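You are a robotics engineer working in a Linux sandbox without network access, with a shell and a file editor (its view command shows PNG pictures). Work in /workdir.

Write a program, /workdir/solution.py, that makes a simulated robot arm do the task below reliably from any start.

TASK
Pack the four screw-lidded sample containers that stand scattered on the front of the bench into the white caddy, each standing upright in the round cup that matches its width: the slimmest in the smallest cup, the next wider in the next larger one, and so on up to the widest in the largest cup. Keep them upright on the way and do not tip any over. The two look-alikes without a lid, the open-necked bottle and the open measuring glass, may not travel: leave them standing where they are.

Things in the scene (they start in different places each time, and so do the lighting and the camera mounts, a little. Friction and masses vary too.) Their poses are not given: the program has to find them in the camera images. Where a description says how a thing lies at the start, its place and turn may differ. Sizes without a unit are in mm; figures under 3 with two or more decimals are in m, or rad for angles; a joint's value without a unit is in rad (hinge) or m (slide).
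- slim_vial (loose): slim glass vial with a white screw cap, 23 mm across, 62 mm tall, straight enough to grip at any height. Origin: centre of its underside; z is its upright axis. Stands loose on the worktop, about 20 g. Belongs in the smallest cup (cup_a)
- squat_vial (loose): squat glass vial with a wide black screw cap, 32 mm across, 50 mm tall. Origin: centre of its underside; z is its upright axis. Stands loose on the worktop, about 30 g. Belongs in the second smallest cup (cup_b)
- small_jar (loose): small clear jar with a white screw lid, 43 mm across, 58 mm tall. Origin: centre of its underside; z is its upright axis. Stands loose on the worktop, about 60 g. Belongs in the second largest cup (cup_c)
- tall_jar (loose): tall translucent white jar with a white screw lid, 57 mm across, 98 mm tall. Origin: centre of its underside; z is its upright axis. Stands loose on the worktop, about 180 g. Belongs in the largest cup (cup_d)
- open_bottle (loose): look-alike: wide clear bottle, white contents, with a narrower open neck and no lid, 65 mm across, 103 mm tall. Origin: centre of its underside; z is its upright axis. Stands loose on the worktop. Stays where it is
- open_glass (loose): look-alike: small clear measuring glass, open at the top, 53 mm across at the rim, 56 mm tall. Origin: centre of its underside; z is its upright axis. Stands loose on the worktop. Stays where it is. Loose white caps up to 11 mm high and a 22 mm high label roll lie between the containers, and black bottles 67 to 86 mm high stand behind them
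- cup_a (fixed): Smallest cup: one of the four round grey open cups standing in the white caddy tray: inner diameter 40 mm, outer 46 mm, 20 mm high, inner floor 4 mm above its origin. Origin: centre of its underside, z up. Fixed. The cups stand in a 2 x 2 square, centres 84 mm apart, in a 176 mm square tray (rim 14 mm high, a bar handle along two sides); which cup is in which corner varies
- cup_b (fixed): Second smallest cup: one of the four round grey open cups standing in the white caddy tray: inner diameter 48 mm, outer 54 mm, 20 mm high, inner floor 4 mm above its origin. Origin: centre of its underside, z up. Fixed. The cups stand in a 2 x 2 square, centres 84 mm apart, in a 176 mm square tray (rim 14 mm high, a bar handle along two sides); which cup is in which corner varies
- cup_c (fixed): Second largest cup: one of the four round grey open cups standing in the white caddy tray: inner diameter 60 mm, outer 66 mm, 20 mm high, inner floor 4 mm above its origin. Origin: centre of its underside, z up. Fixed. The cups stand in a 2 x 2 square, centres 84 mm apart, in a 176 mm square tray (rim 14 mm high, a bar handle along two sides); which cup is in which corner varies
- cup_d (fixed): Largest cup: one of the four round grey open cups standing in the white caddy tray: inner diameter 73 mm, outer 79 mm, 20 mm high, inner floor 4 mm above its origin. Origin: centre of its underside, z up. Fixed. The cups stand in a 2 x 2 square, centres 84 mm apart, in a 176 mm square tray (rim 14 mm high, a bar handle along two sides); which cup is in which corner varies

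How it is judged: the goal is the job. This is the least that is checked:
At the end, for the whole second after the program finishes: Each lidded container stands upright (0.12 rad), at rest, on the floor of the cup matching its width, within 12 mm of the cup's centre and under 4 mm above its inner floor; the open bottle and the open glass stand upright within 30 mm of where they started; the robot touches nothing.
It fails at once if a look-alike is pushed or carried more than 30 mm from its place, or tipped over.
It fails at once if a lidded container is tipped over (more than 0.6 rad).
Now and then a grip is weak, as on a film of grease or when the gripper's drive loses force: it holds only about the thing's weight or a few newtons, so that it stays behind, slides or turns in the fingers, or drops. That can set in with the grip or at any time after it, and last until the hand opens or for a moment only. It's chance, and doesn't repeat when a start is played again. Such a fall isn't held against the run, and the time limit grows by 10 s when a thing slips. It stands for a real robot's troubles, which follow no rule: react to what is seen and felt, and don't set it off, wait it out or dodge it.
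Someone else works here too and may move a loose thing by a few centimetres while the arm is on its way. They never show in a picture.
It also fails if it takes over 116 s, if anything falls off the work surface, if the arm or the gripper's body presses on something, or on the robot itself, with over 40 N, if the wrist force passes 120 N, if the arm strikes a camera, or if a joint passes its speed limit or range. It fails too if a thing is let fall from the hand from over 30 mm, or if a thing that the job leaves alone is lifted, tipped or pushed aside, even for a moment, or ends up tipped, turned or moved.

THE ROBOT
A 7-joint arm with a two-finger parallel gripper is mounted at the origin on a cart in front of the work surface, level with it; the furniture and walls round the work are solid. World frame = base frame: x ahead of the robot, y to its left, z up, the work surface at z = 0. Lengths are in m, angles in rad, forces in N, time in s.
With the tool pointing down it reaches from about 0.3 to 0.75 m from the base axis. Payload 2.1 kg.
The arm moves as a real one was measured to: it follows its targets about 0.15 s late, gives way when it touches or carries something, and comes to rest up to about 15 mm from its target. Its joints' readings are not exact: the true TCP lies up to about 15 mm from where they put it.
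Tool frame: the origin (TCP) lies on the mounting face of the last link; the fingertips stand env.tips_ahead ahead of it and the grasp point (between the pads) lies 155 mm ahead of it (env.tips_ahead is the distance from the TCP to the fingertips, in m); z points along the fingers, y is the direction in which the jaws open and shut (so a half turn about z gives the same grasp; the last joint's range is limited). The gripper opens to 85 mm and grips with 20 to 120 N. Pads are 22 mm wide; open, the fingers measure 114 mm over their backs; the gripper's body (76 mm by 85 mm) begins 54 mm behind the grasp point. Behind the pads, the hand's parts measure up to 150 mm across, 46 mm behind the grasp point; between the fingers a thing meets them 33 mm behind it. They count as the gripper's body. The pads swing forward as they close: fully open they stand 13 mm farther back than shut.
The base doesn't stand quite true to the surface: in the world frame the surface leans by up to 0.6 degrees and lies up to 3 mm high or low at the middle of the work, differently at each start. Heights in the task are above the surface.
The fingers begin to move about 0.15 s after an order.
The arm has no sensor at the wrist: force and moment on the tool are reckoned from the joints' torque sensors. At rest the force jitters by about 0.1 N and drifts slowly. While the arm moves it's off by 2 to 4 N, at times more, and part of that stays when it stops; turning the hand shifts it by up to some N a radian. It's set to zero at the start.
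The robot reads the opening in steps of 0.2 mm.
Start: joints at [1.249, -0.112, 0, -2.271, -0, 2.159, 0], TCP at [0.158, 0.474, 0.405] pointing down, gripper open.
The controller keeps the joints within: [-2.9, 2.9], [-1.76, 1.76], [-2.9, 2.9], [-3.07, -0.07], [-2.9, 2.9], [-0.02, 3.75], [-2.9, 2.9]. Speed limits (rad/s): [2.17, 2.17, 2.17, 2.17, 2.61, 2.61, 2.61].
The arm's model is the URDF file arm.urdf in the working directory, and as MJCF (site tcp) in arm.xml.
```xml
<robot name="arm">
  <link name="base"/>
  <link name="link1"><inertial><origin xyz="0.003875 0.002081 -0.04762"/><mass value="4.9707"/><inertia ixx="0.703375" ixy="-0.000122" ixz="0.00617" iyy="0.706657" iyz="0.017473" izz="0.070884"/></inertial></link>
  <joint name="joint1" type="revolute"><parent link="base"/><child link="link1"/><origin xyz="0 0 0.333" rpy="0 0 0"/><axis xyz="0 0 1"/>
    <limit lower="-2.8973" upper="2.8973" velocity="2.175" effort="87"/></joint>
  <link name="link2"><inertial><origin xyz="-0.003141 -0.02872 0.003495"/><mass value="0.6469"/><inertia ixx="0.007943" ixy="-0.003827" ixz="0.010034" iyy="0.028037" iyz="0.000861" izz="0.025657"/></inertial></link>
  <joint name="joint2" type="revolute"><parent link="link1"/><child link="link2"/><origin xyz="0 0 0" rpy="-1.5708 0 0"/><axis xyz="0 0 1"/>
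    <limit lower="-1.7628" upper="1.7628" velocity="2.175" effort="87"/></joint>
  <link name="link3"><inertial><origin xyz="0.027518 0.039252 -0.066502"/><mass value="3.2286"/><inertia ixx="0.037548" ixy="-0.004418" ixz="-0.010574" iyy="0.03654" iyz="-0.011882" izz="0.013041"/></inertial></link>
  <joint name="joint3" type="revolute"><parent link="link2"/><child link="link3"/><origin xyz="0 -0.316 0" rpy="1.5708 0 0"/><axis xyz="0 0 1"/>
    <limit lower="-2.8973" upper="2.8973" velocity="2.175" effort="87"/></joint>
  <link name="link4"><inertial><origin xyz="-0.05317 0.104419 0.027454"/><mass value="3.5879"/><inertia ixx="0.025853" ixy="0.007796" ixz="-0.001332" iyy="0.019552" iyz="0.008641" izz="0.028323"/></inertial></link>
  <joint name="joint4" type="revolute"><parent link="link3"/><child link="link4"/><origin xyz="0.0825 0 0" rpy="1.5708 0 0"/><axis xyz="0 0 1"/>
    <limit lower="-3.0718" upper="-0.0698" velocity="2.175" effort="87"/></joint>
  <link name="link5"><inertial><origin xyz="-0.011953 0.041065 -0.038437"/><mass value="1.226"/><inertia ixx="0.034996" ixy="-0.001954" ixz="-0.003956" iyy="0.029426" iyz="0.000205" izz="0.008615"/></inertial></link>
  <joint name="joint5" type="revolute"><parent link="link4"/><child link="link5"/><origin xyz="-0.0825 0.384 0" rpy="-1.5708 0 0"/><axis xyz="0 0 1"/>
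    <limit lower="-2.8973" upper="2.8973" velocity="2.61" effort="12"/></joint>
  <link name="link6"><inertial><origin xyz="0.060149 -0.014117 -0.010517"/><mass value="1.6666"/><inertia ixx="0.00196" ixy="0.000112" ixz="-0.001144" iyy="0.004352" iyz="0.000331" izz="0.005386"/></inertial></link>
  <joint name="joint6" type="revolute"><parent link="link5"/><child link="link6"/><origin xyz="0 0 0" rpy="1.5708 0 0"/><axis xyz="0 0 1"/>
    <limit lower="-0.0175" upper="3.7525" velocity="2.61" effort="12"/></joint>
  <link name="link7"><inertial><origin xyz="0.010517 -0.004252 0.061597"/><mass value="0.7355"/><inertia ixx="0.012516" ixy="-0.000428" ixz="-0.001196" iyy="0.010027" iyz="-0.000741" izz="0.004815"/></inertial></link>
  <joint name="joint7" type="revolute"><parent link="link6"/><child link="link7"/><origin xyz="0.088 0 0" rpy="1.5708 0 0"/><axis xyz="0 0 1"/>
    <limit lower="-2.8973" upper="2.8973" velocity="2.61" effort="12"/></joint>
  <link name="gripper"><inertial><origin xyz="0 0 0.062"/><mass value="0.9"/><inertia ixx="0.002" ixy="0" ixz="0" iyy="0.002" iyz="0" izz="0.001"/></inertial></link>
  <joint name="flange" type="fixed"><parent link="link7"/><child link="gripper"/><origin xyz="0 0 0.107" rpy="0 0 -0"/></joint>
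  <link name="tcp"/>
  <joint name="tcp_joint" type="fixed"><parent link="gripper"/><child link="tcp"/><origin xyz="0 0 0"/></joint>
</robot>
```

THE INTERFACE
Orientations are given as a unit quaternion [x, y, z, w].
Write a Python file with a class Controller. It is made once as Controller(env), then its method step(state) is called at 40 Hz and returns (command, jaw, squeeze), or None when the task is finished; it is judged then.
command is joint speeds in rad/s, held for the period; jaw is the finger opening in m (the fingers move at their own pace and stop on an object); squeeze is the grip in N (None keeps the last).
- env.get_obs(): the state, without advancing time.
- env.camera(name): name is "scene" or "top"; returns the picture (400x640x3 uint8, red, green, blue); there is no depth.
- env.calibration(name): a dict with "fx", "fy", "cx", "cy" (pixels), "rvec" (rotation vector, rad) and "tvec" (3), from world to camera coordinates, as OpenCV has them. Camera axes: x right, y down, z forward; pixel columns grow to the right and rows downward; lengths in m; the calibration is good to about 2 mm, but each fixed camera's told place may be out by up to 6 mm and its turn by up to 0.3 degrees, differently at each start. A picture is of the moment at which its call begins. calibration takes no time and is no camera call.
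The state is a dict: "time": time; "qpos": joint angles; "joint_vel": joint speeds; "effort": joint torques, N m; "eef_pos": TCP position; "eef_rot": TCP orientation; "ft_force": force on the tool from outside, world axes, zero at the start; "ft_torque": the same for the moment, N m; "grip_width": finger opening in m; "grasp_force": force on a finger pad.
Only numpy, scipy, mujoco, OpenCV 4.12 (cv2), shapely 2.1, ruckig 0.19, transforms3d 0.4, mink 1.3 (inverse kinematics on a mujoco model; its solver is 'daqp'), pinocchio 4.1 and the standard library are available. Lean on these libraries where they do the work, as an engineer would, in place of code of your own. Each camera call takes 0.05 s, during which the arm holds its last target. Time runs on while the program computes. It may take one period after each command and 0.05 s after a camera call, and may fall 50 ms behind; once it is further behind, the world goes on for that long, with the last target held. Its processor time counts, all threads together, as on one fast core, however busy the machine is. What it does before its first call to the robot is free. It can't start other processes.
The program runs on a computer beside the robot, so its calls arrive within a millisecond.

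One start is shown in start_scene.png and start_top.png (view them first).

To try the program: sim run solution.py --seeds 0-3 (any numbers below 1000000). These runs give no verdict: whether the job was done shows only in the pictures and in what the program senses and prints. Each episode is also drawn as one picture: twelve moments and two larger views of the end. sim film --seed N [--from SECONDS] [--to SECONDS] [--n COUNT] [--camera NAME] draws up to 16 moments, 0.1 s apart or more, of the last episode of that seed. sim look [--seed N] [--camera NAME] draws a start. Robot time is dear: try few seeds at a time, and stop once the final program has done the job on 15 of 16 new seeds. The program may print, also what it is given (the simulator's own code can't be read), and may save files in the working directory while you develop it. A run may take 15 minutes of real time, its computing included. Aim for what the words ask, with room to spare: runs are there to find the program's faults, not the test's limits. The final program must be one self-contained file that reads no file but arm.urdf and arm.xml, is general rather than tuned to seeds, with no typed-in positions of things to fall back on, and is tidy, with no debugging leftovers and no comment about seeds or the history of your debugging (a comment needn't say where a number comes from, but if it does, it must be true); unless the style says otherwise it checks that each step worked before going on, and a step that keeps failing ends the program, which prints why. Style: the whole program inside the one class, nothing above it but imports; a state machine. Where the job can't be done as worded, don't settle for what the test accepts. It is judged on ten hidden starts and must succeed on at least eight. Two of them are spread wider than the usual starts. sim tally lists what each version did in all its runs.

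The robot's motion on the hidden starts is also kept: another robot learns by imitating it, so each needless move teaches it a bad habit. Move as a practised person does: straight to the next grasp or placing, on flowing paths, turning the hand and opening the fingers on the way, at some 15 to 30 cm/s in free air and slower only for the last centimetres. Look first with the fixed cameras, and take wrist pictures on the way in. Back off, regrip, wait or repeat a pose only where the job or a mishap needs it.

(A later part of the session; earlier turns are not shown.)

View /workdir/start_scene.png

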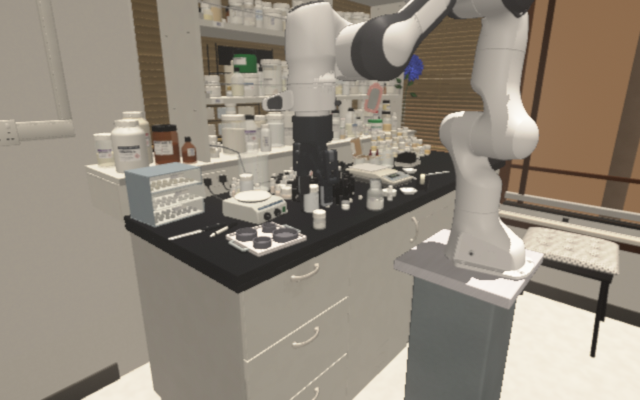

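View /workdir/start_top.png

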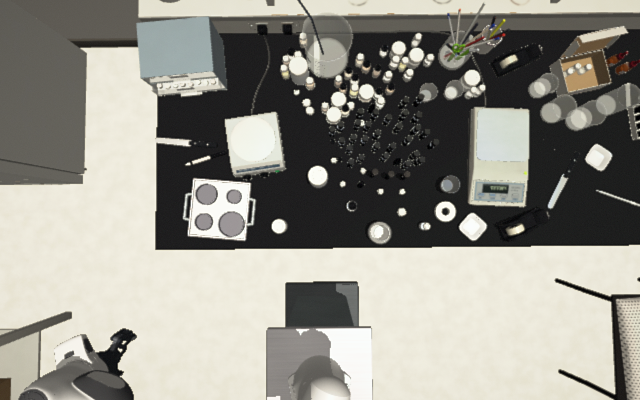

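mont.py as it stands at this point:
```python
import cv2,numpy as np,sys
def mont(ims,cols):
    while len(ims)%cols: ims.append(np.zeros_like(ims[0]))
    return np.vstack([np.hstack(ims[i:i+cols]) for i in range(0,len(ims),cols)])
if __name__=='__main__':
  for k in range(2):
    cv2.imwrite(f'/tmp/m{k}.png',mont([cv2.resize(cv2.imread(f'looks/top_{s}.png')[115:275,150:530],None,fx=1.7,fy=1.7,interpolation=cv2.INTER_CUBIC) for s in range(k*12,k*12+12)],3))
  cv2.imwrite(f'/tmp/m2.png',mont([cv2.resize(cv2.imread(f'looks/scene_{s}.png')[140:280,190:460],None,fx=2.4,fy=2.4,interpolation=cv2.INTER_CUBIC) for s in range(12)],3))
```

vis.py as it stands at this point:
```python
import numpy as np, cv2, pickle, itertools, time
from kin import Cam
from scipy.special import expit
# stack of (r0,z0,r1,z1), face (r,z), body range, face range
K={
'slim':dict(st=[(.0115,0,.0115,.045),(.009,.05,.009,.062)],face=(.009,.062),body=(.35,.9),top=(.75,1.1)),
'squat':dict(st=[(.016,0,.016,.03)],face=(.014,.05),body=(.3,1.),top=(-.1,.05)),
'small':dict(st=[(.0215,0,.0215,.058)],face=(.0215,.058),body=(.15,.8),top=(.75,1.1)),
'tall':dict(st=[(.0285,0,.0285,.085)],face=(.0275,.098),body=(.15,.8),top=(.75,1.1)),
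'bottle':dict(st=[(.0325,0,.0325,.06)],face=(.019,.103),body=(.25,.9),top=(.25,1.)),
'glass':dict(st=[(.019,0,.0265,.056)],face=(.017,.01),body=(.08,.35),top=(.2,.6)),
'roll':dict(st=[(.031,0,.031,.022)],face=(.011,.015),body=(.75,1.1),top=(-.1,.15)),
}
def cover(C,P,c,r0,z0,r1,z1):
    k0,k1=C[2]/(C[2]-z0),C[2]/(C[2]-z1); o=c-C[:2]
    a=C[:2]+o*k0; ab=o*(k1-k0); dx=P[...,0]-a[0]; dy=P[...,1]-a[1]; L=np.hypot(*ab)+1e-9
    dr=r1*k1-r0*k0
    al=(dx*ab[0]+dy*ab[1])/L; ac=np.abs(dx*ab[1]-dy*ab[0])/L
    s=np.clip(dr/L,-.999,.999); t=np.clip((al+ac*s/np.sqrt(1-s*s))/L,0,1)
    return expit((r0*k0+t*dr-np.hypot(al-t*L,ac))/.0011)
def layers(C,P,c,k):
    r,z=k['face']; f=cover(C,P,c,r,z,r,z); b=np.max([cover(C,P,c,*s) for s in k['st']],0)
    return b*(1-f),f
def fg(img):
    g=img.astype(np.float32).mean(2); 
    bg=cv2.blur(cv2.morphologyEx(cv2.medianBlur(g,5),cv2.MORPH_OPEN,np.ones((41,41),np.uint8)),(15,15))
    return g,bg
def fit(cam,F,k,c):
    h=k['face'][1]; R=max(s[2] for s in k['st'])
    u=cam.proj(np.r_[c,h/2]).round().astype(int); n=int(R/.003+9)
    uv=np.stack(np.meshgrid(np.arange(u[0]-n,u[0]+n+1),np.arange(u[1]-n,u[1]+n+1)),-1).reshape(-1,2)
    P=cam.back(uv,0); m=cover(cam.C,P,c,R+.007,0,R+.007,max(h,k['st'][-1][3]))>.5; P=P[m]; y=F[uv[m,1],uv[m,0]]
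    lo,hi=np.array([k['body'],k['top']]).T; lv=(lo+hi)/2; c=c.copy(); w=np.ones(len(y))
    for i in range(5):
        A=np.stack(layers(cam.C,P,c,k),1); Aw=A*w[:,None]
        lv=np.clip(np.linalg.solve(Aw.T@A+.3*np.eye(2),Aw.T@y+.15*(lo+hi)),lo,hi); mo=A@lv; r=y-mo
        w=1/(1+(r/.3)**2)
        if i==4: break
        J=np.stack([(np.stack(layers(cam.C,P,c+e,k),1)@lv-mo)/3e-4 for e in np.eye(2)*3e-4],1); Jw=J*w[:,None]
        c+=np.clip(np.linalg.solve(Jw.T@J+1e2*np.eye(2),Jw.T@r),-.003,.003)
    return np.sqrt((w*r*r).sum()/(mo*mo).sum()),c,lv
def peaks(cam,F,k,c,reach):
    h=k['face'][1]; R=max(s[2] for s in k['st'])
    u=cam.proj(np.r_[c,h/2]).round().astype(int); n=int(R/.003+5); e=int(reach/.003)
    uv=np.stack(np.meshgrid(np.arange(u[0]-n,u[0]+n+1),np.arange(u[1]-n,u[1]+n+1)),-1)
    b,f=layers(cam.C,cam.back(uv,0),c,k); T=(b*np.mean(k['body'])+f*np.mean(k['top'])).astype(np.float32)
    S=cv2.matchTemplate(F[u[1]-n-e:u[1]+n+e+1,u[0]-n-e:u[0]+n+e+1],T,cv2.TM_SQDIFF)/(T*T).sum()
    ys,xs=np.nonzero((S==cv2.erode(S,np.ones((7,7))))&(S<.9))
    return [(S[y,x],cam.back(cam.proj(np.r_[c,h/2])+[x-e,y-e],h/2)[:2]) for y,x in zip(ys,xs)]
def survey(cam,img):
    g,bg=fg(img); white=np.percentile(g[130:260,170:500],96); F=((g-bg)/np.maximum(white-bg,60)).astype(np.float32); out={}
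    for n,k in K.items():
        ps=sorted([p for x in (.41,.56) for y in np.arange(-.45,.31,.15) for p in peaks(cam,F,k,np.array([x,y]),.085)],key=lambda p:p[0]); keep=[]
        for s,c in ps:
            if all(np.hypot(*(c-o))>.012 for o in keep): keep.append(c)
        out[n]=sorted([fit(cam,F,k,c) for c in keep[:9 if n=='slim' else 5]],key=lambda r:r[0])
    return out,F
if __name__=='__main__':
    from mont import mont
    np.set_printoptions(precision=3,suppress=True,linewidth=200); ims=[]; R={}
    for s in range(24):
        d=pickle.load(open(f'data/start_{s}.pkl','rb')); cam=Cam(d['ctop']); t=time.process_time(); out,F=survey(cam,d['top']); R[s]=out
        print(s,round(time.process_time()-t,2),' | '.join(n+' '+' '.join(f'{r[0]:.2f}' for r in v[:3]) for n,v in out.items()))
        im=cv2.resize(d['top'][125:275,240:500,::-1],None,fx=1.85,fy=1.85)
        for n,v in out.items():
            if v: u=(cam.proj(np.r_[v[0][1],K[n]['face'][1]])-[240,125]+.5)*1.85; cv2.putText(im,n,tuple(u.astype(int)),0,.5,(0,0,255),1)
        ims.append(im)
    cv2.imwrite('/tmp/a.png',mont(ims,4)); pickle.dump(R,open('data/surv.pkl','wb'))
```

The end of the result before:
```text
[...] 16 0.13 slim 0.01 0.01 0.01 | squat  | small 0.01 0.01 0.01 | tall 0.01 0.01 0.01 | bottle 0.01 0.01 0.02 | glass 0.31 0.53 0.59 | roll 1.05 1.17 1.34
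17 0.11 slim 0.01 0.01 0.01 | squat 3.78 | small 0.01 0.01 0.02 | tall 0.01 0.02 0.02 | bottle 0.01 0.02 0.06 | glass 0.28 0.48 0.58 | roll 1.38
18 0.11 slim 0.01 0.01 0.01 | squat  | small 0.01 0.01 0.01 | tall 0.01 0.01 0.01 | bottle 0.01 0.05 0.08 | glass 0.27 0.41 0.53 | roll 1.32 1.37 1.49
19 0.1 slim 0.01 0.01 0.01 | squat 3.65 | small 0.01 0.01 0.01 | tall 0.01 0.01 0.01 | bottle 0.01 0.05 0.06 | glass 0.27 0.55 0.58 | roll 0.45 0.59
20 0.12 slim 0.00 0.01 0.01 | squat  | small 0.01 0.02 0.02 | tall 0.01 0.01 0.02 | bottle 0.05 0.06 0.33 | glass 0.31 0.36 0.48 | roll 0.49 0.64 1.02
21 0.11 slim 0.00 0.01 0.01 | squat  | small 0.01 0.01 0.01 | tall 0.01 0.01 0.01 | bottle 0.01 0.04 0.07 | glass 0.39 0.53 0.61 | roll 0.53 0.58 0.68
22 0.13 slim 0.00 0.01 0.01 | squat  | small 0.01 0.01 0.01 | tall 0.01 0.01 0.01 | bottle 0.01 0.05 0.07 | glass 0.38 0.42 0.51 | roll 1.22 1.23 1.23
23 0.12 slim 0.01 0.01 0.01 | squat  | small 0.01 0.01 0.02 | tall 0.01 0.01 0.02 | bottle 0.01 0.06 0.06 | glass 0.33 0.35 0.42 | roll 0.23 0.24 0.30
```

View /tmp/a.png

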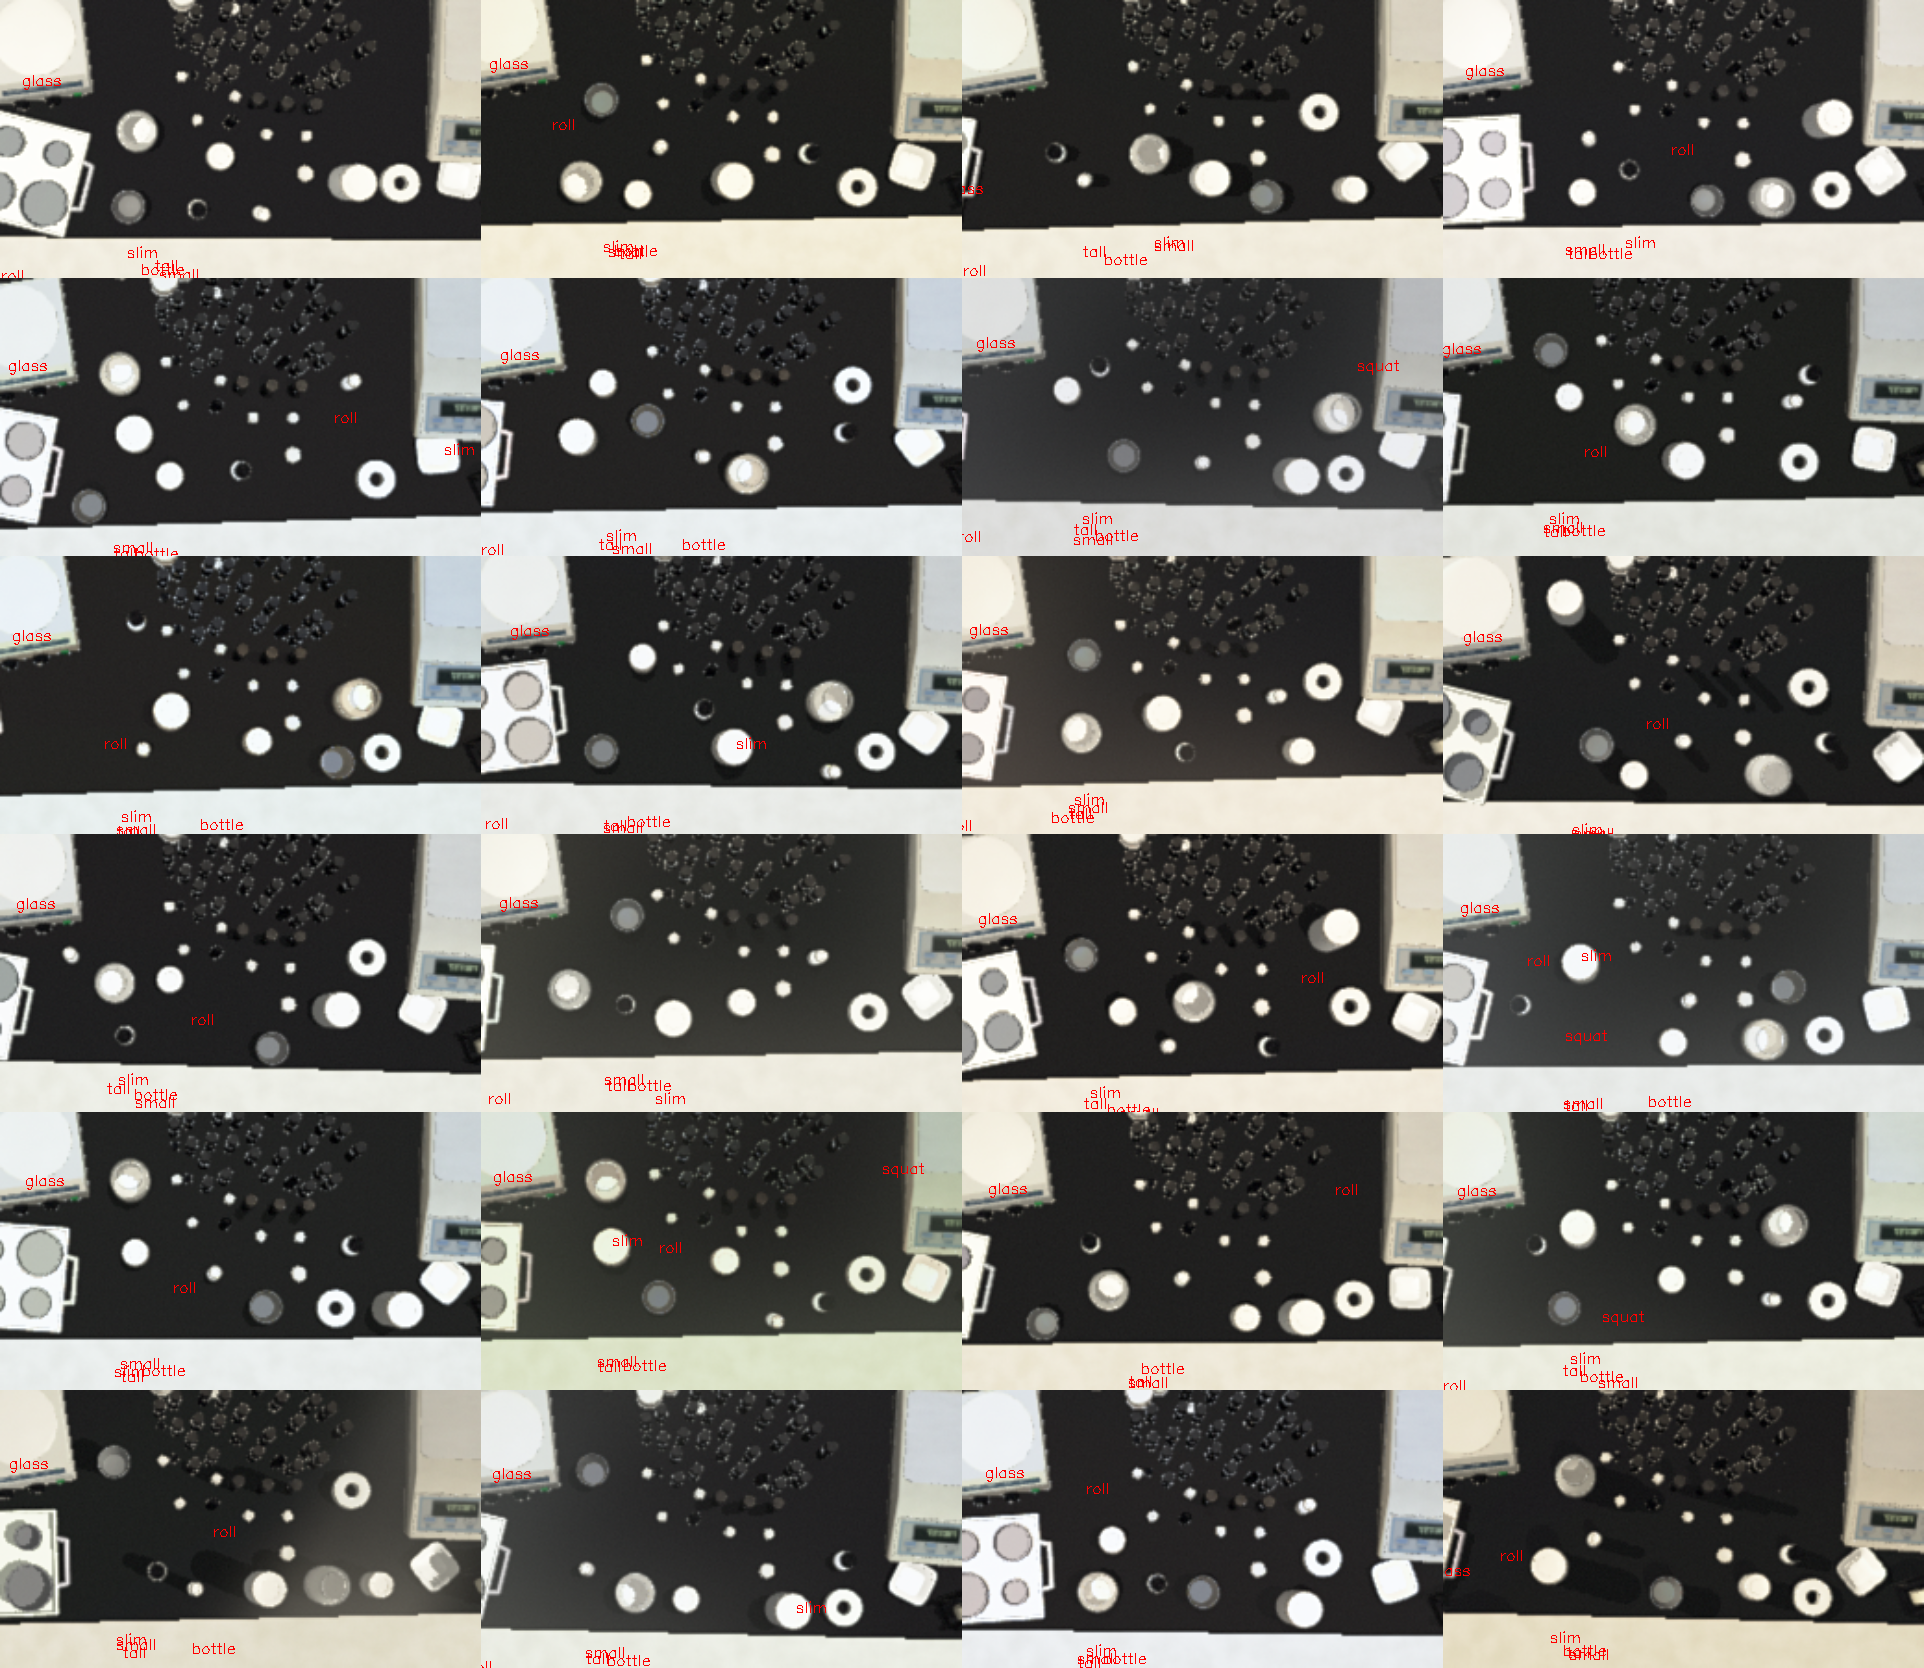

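```bash
cd /workdir; sed -i 's/ab=o\*(k1-k0);/ab=o*(k1-k0)+1e-7;/; s/L=np.hypot(\*ab)+1e-9/L=np.hypot(*ab)/' vis.py; python vis.py
```

View /tmp/a.png

```text
0 0.22 slim 0.11 0.21 0.26 | squat 0.35 0.58 0.59 | small 0.04 0.21 0.30 | tall 0.07 0.21 0.23 | bottle 0.19 0.22 0.23 | glass 0.15 0.56 0.59 | roll 0.12 0.20 0.21
1 0.11 slim 0.11 0.21 0.26 | squat 0.21 0.58 0.59 | small 0.06 0.29 0.31 | tall 0.04 0.19 0.20 | bottle 0.14 0.22 0.36 | glass 0.16 0.57 0.58 | roll 0.13 0.18 0.21
2 0.11 slim 0.11 0.18 0.25 | squat 0.23 0.59 0.60 | small 0.09 0.29 0.35 | tall 0.05 0.19 0.22 | bottle 0.13 0.18 0.27 | glass 0.55 0.59 0.59 | roll 0.11 0.17 0.25
3 0.11 slim 0.08 0.20 0.27 | squat 0.39 0.59 0.60 | small 0.05 0.22 0.22 | tall 0.05 0.19 0.19 | bottle 0.24 0.25 0.29 | glass 0.15 0.58 0.60 | roll 0.12 0.20 0.22
4 0.11 slim 0.18 0.21 0.27 | squat 0.24 0.54 0.56 | small 0.05 0.30 0.32 | tall 0.04 0.14 0.19 | bottle 0.14 0.19 0.29 | glass 0.19 0.57 0.60 | roll 0.12 0.17 0.19
5 0.11 slim 0.12 0.21 0.26 | squat 0.27 0.54 0.58 | small 0.07 0.22 0.33 | tall 0.05 0.17 0.18 | bottle 0.19 0.22 0.30 | glass 0.16 0.56 0.58 | roll 0.14 0.18 0.22
6 0.12 slim 0.13 0.21 0.28 | squat 0.23 0.54 0.56 | small 0.07 0.23 0.24 | tall 0.06 0.22 0.22 | bottle 0.24 0.28 0.30 | glass 0.17 0.58 0.58 | roll 0.14 0.20 0.20
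7 0.11 slim 0.19 0.23 0.28 | squat 0.26 0.54 0.56 | small 0.06 0.23 0.29 | tall 0.05 0.18 0.21 | bottle 0.14 0.23 0.30 | glass 0.16 0.56 0.58 | roll 0.13 0.19 0.21
8 0.11 slim 0.09 0.22 0.27 | squat 0.54 0.58 0.60 | small 0.06 0.23 0.34 | tall 0.04 0.19 0.22 | bottle 0.19 0.21 0.30 | glass 0.17 0.57 0.58 | roll 0.12 0.17 0.25
9 0.11 slim 0.21 0.27 0.27 | squat 0.28 0.57 0.57 | small 0.06 0.21 0.33 | tall 0.04 0.19 0.19 | bottle 0.20 0.21 0.34 | glass 0.15 0.54 0.58 | roll 0.13 0.17 0.21
10 0.1 slim 0.13 0.20 0.26 | squat 0.28 0.60 0.61 | small 0.09 0.20 0.32 | tall 0.05 0.19 0.20 | bottle 0.15 0.20 0.29 | glass 0.13 0.59 0.60 | roll 0.13 0.17 0.22
11 0.11 slim 0.12 0.21 0.24 | squat 0.22 0.59 0.62 | small 0.05 0.21 0.30 | tall 0.16 0.18 0.22 | bottle 0.17 0.28 0.32 | glass 0.18 0.58 0.69 | roll 0.12 0.21 0.23
12 0.11 slim 0.13 0.21 0.27 | squat 0.53 0.55 0.57 | small 0.06 0.22 0.32 | tall 0.05 0.15 0.19 | bottle 0.12 0.24 0.30 | glass 0.58 0.59 0.65 | roll 0.12 0.20 0.21
13 0.12 slim 0.16 0.21 0.26 | squat 0.45 0.59 0.60 | small 0.06 0.26 0.32 | tall 0.04 0.19 0.19 | bottle 0.14 0.15 0.19 | glass 0.15 0.58 0.60 | roll 0.13 0.18 0.21
14 0.12 slim 0.10 0.24 0.26 | squat 0.22 0.57 0.58 | small 0.06 0.22 0.24 | tall 0.06 0.19 0.21 | bottle 0.20 0.23 0.30 | glass 0.14 0.57 0.58 | roll 0.12 0.21 0.21
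15 0.11 slim 0.14 0.21 0.29 | squat 0.26 0.54 0.59 | small 0.10 0.21 0.30 | tall 0.05 0.18 0.18 | bottle 0.22 0.22 0.45 | glass 0.20 0.59 0.60 | roll 0.15 0.18 0.20
16 0.11 slim 0.11 0.23 0.26 | squat 0.26 0.54 0.58 | small 0.05 0.20 0.21 | tall 0.07 0.19 0.19 | bottle 0.19 0.25 0.40 | glass 0.17 0.57 0.58 | roll 0.11 0.21 0.24
17 0.11 slim 0.21 0.25 0.29 | squat 0.27 0.57 0.58 | small 0.08 0.22 0.32 | tall 0.05 0.18 0.21 | bottle 0.22 0.23 0.33 | glass 0.16 0.55 0.59 | roll 0.15 0.19 0.20
18 0.11 slim 0.10 0.20 0.28 | squat 0.25 0.57 0.62 | small 0.08 0.19 0.30 | tall 0.10 0.19 0.21 | bottle 0.16 0.30 0.57 | glass 0.53 0.56 0.66 | roll 0.13 0.20 0.22
19 0.1 slim 0.17 0.21 0.28 | squat 0.29 0.57 0.58 | small 0.08 0.22 0.33 | tall 0.05 0.18 0.24 | bottle 0.23 0.25 0.30 | glass 0.15 0.57 0.58 | roll 0.13 0.19 0.20
20 0.11 slim 0.11 0.24 0.26 | squat 0.40 0.58 0.60 | small 0.12 0.28 0.34 | tall 0.08 0.20 0.27 | bottle 0.19 0.26 0.28 | glass 0.22 0.57 0.63 | roll 0.14 0.21 0.29
21 0.1 slim 0.11 0.21 0.29 | squat 0.25 0.57 0.58 | small 0.07 0.23 0.25 | tall 0.08 0.19 0.24 | bottle 0.17 0.43 0.44 | glass 0.57 0.59 0.59 | roll 0.13 0.21 0.26
22 0.12 slim 0.16 0.20 0.24 | squat 0.32 0.58 0.58 | small 0.05 0.32 0.35 | tall 0.08 0.19 0.19 | bottle 0.13 0.27 0.38 | glass 0.14 0.60 0.61 | roll 0.11 0.21 0.23
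23 0.12 slim 0.09 0.18 0.25 | squat 0.18 0.56 0.58 | small 0.09 0.27 0.28 | tall 0.04 0.18 0.20 | bottle 0.15 0.20 0.33 | glass 0.53 0.56 0.60 | roll 0.13 0.17 0.21
```

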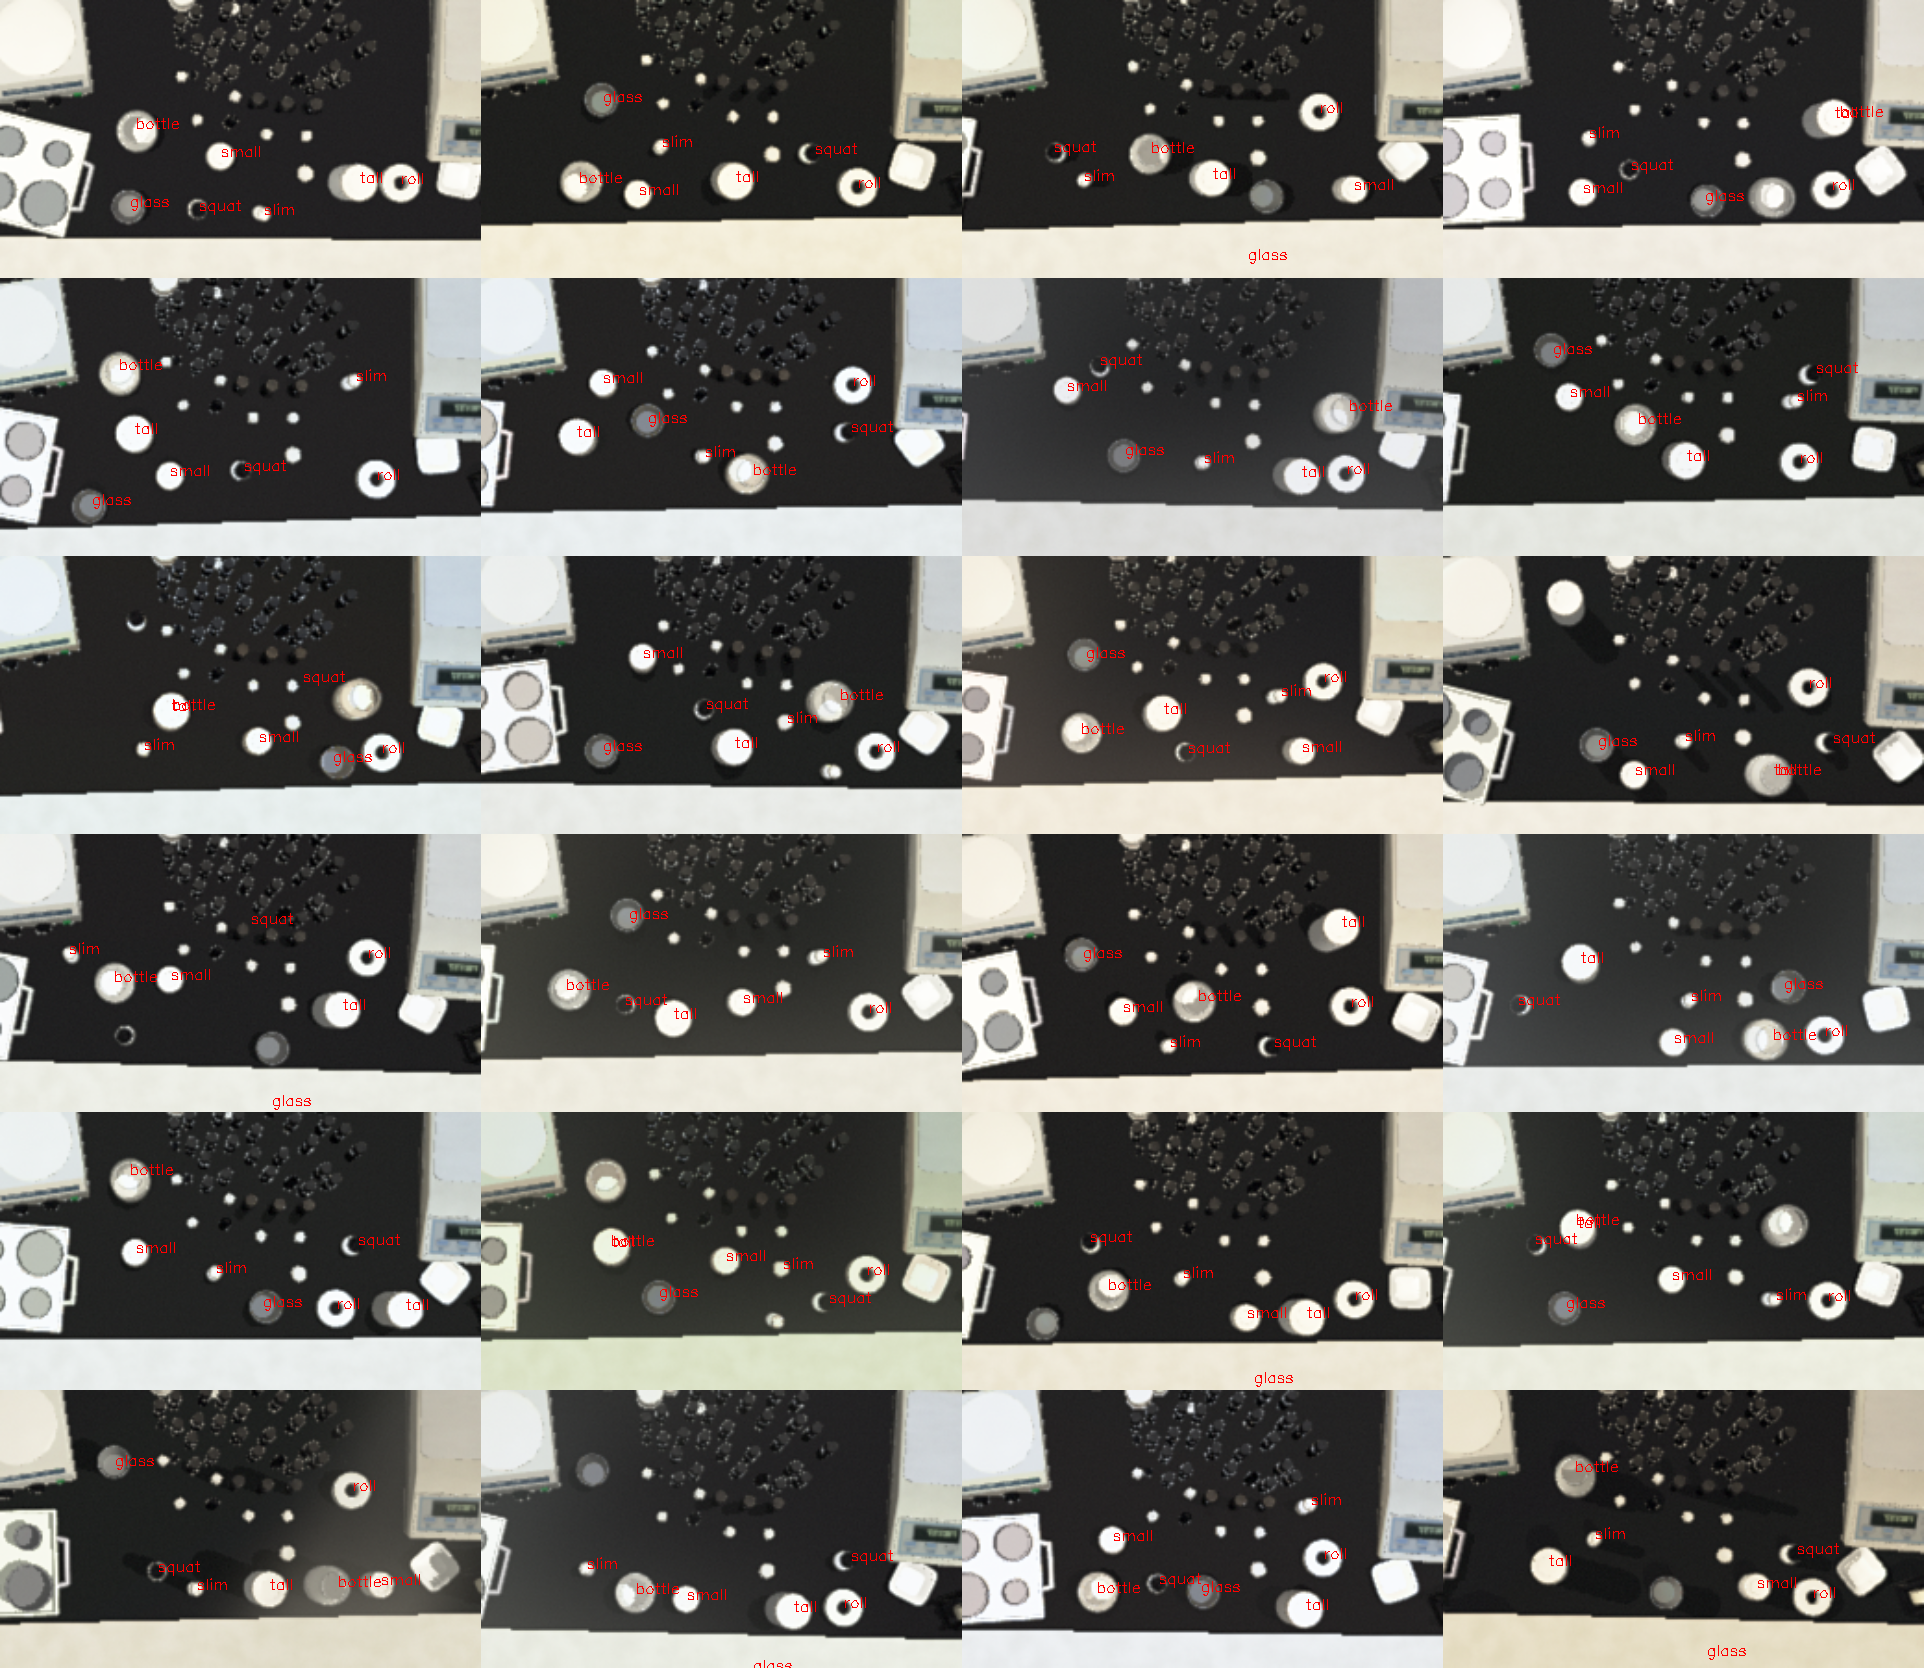

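```bash
cd /workdir; python - <<'E'
import re
s=open('vis.py').read()
s=s.replace("for x in (.41,.56) for y in np.arange(-.45,.31,.15) for p in peaks(cam,F,k,np.array([x,y]),.085)]","for x in (.44,.60) for y in np.arange(-.40,.31,.15) for p in peaks(cam,F,k,np.array([x,y]),.085) if p[1][0]>.365]").replace("else 5]","else 8]")
open('vis.py','w').write(s)
E
python vis.py >/dev/null; cat > v3.py <<'E'
from vis import *; from mont import mont
np.set_printoptions(precision=3,suppress=True,linewidth=200)
R=pickle.load(open('data/surv.pkl','rb')); rows={n:[] for n in ['slim','squat','small','tall']}; tops={n:[] for n in rows}
for s in range(24):
    d=pickle.load(open(f'data/start_{s}.pkl','rb')); cam=Cam(d['cscene']); ct=Cam(d['ctop'])
    print(s,*[(n,R[s][n][0][1]) for n in rows])
    for n in rows:
        c=R[s][n][0][1]; v=c-cam.C[:2]; v/=np.hypot(*v); l=np.array([v[1],-v[0],0])
        a,z=np.meshgrid(np.arange(-.04,.04,.0005),np.arange(.12,-.025,-.0005)); uv=cam.proj(np.r_[c,0]+a[...,None]*l+z[...,None]*[0,0,1]).astype(np.float32)
        rows[n].append(cv2.remap(d['scene'][...,::-1].copy(),uv[...,0],uv[...,1],cv2.INTER_CUBIC))
        a,b=np.meshgrid(np.arange(.04,-.04,-.0005),np.arange(.04,-.04,-.0005)); uv=ct.proj(np.stack([c[0]+b,c[1]+a,0*a+.03],-1)).astype(np.float32)
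        tops[n].append(cv2.remap(d['top'][...,::-1].copy(),uv[...,0],uv[...,1],cv2.INTER_CUBIC))
cv2.imwrite('/tmp/b.png',mont(rows['slim']+rows['squat']+rows['small'][:12]+rows['tall'][:12],12))
cv2.imwrite('/tmp/c.png',mont(tops['slim']+tops['squat']+tops['small'][:12]+tops['tall'][:12],12))
E
python v3.py
```

View /tmp/b.png

View /tmp/c.png

```text
0 ('slim', array([ 0.437, -0.18 ])) ('squat', array([ 0.442, -0.077])) ('small', array([ 0.529, -0.111])) ('tall', array([ 0.487, -0.324]))
1 ('slim', array([ 0.511, -0.062])) ('squat', array([ 0.496, -0.309])) ('small', array([ 0.437, -0.024])) ('tall', array([ 0.455, -0.175]))
2 ('slim', array([0.475, 0.038])) ('squat', array([0.523, 0.086])) ('small', array([ 0.447, -0.399])) ('tall', array([ 0.471, -0.167]))
3 ('slim', array([ 0.538, -0.004])) ('squat', array([ 0.486, -0.071])) ('small', array([0.45 , 0.007])) ('tall', array([ 0.563, -0.392]))
4 ('slim', array([ 0.609, -0.349])) ('squat', array([ 0.471, -0.166])) ('small', array([ 0.466, -0.047])) ('tall', array([0.534, 0.007]))
5 ('slim', array([ 0.478, -0.13 ])) ('squat', array([ 0.514, -0.372])) ('small', array([0.601, 0.032])) ('tall', array([0.513, 0.072]))
6 ('slim', array([ 0.464, -0.172])) ('squat', array([0.622, 0.002])) ('small', array([0.577, 0.054])) ('tall', array([ 0.446, -0.323]))
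7 ('slim', array([ 0.554, -0.359])) ('squat', array([ 0.6  , -0.394])) ('small', array([0.566, 0.004])) ('tall', array([ 0.462, -0.176]))
8 ('slim', array([ 0.461, -0.007])) ('squat', array([ 0.678, -0.001])) ('small', array([ 0.469, -0.193])) ('tall', array([ 0.52 , -0.053]))
9 ('slim', array([ 0.505, -0.247])) ('squat', array([ 0.526, -0.117])) ('small', array([ 0.608, -0.013])) ('tall', array([ 0.464, -0.159]))
10 ('slim', array([ 0.529, -0.305])) ('squat', array([ 0.44 , -0.151])) ('small', array([ 0.438, -0.337])) ('tall', array([ 0.505, -0.11 ]))
11 ('slim', array([ 0.484, -0.155])) ('squat', array([ 0.485, -0.392])) ('small', array([ 0.43 , -0.075])) ('tall', array([ 0.433, -0.287]))
12 ('slim', array([0.572, 0.117])) ('squat', array([0.44 , 0.024])) ('small', array([ 0.533, -0.049])) ('tall', array([ 0.49 , -0.322]))
13 ('slim', array([ 0.554, -0.309])) ('squat', array([0.482, 0.008])) ('small', array([ 0.483, -0.18 ])) ('tall', array([ 0.46 , -0.069]))
14 ('slim', array([ 0.438, -0.093])) ('squat', array([ 0.433, -0.26 ])) ('small', array([ 0.494, -0.021])) ('tall', array([ 0.617, -0.364]))
15 ('slim', array([ 0.497, -0.158])) ('squat', array([0.492, 0.117])) ('small', array([ 0.43, -0.13])) ('tall', array([0.555, 0.014]))
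16 ('slim', array([ 0.498, -0.117])) ('squat', array([ 0.544, -0.352])) ('small', array([0.531, 0.014])) ('tall', array([ 0.437, -0.413]))
17 ('slim', array([ 0.493, -0.246])) ('squat', array([ 0.438, -0.319])) ('small', array([ 0.508, -0.156])) ('tall', array([0.532, 0.024]))
18 ('slim', array([ 0.5  , -0.112])) ('squat', array([0.562, 0.041])) ('small', array([ 0.435, -0.214])) ('tall', array([ 0.435, -0.302]))
19 ('slim', array([ 0.464, -0.303])) ('squat', array([0.563, 0.086])) ('small', array([ 0.5  , -0.138])) ('tall', array([0.583, 0.013]))
20 ('slim', array([ 0.442, -0.105])) ('squat', array([ 0.472, -0.042])) ('small', array([ 0.442, -0.406])) ('tall', array([ 0.44 , -0.216]))
21 ('slim', array([0.5  , 0.053])) ('squat', array([ 0.524, -0.382])) ('small', array([ 0.454, -0.112])) ('tall', array([ 0.44 , -0.279]))
22 ('slim', array([ 0.604, -0.334])) ('squat', array([ 0.472, -0.087])) ('small', array([ 0.543, -0.011])) ('tall', array([ 0.435, -0.317]))
23 ('slim', array([ 0.521, -0.036])) ('squat', array([ 0.504, -0.37 ])) ('small', array([ 0.448, -0.303])) ('tall', array([0.474, 0.036]))
```

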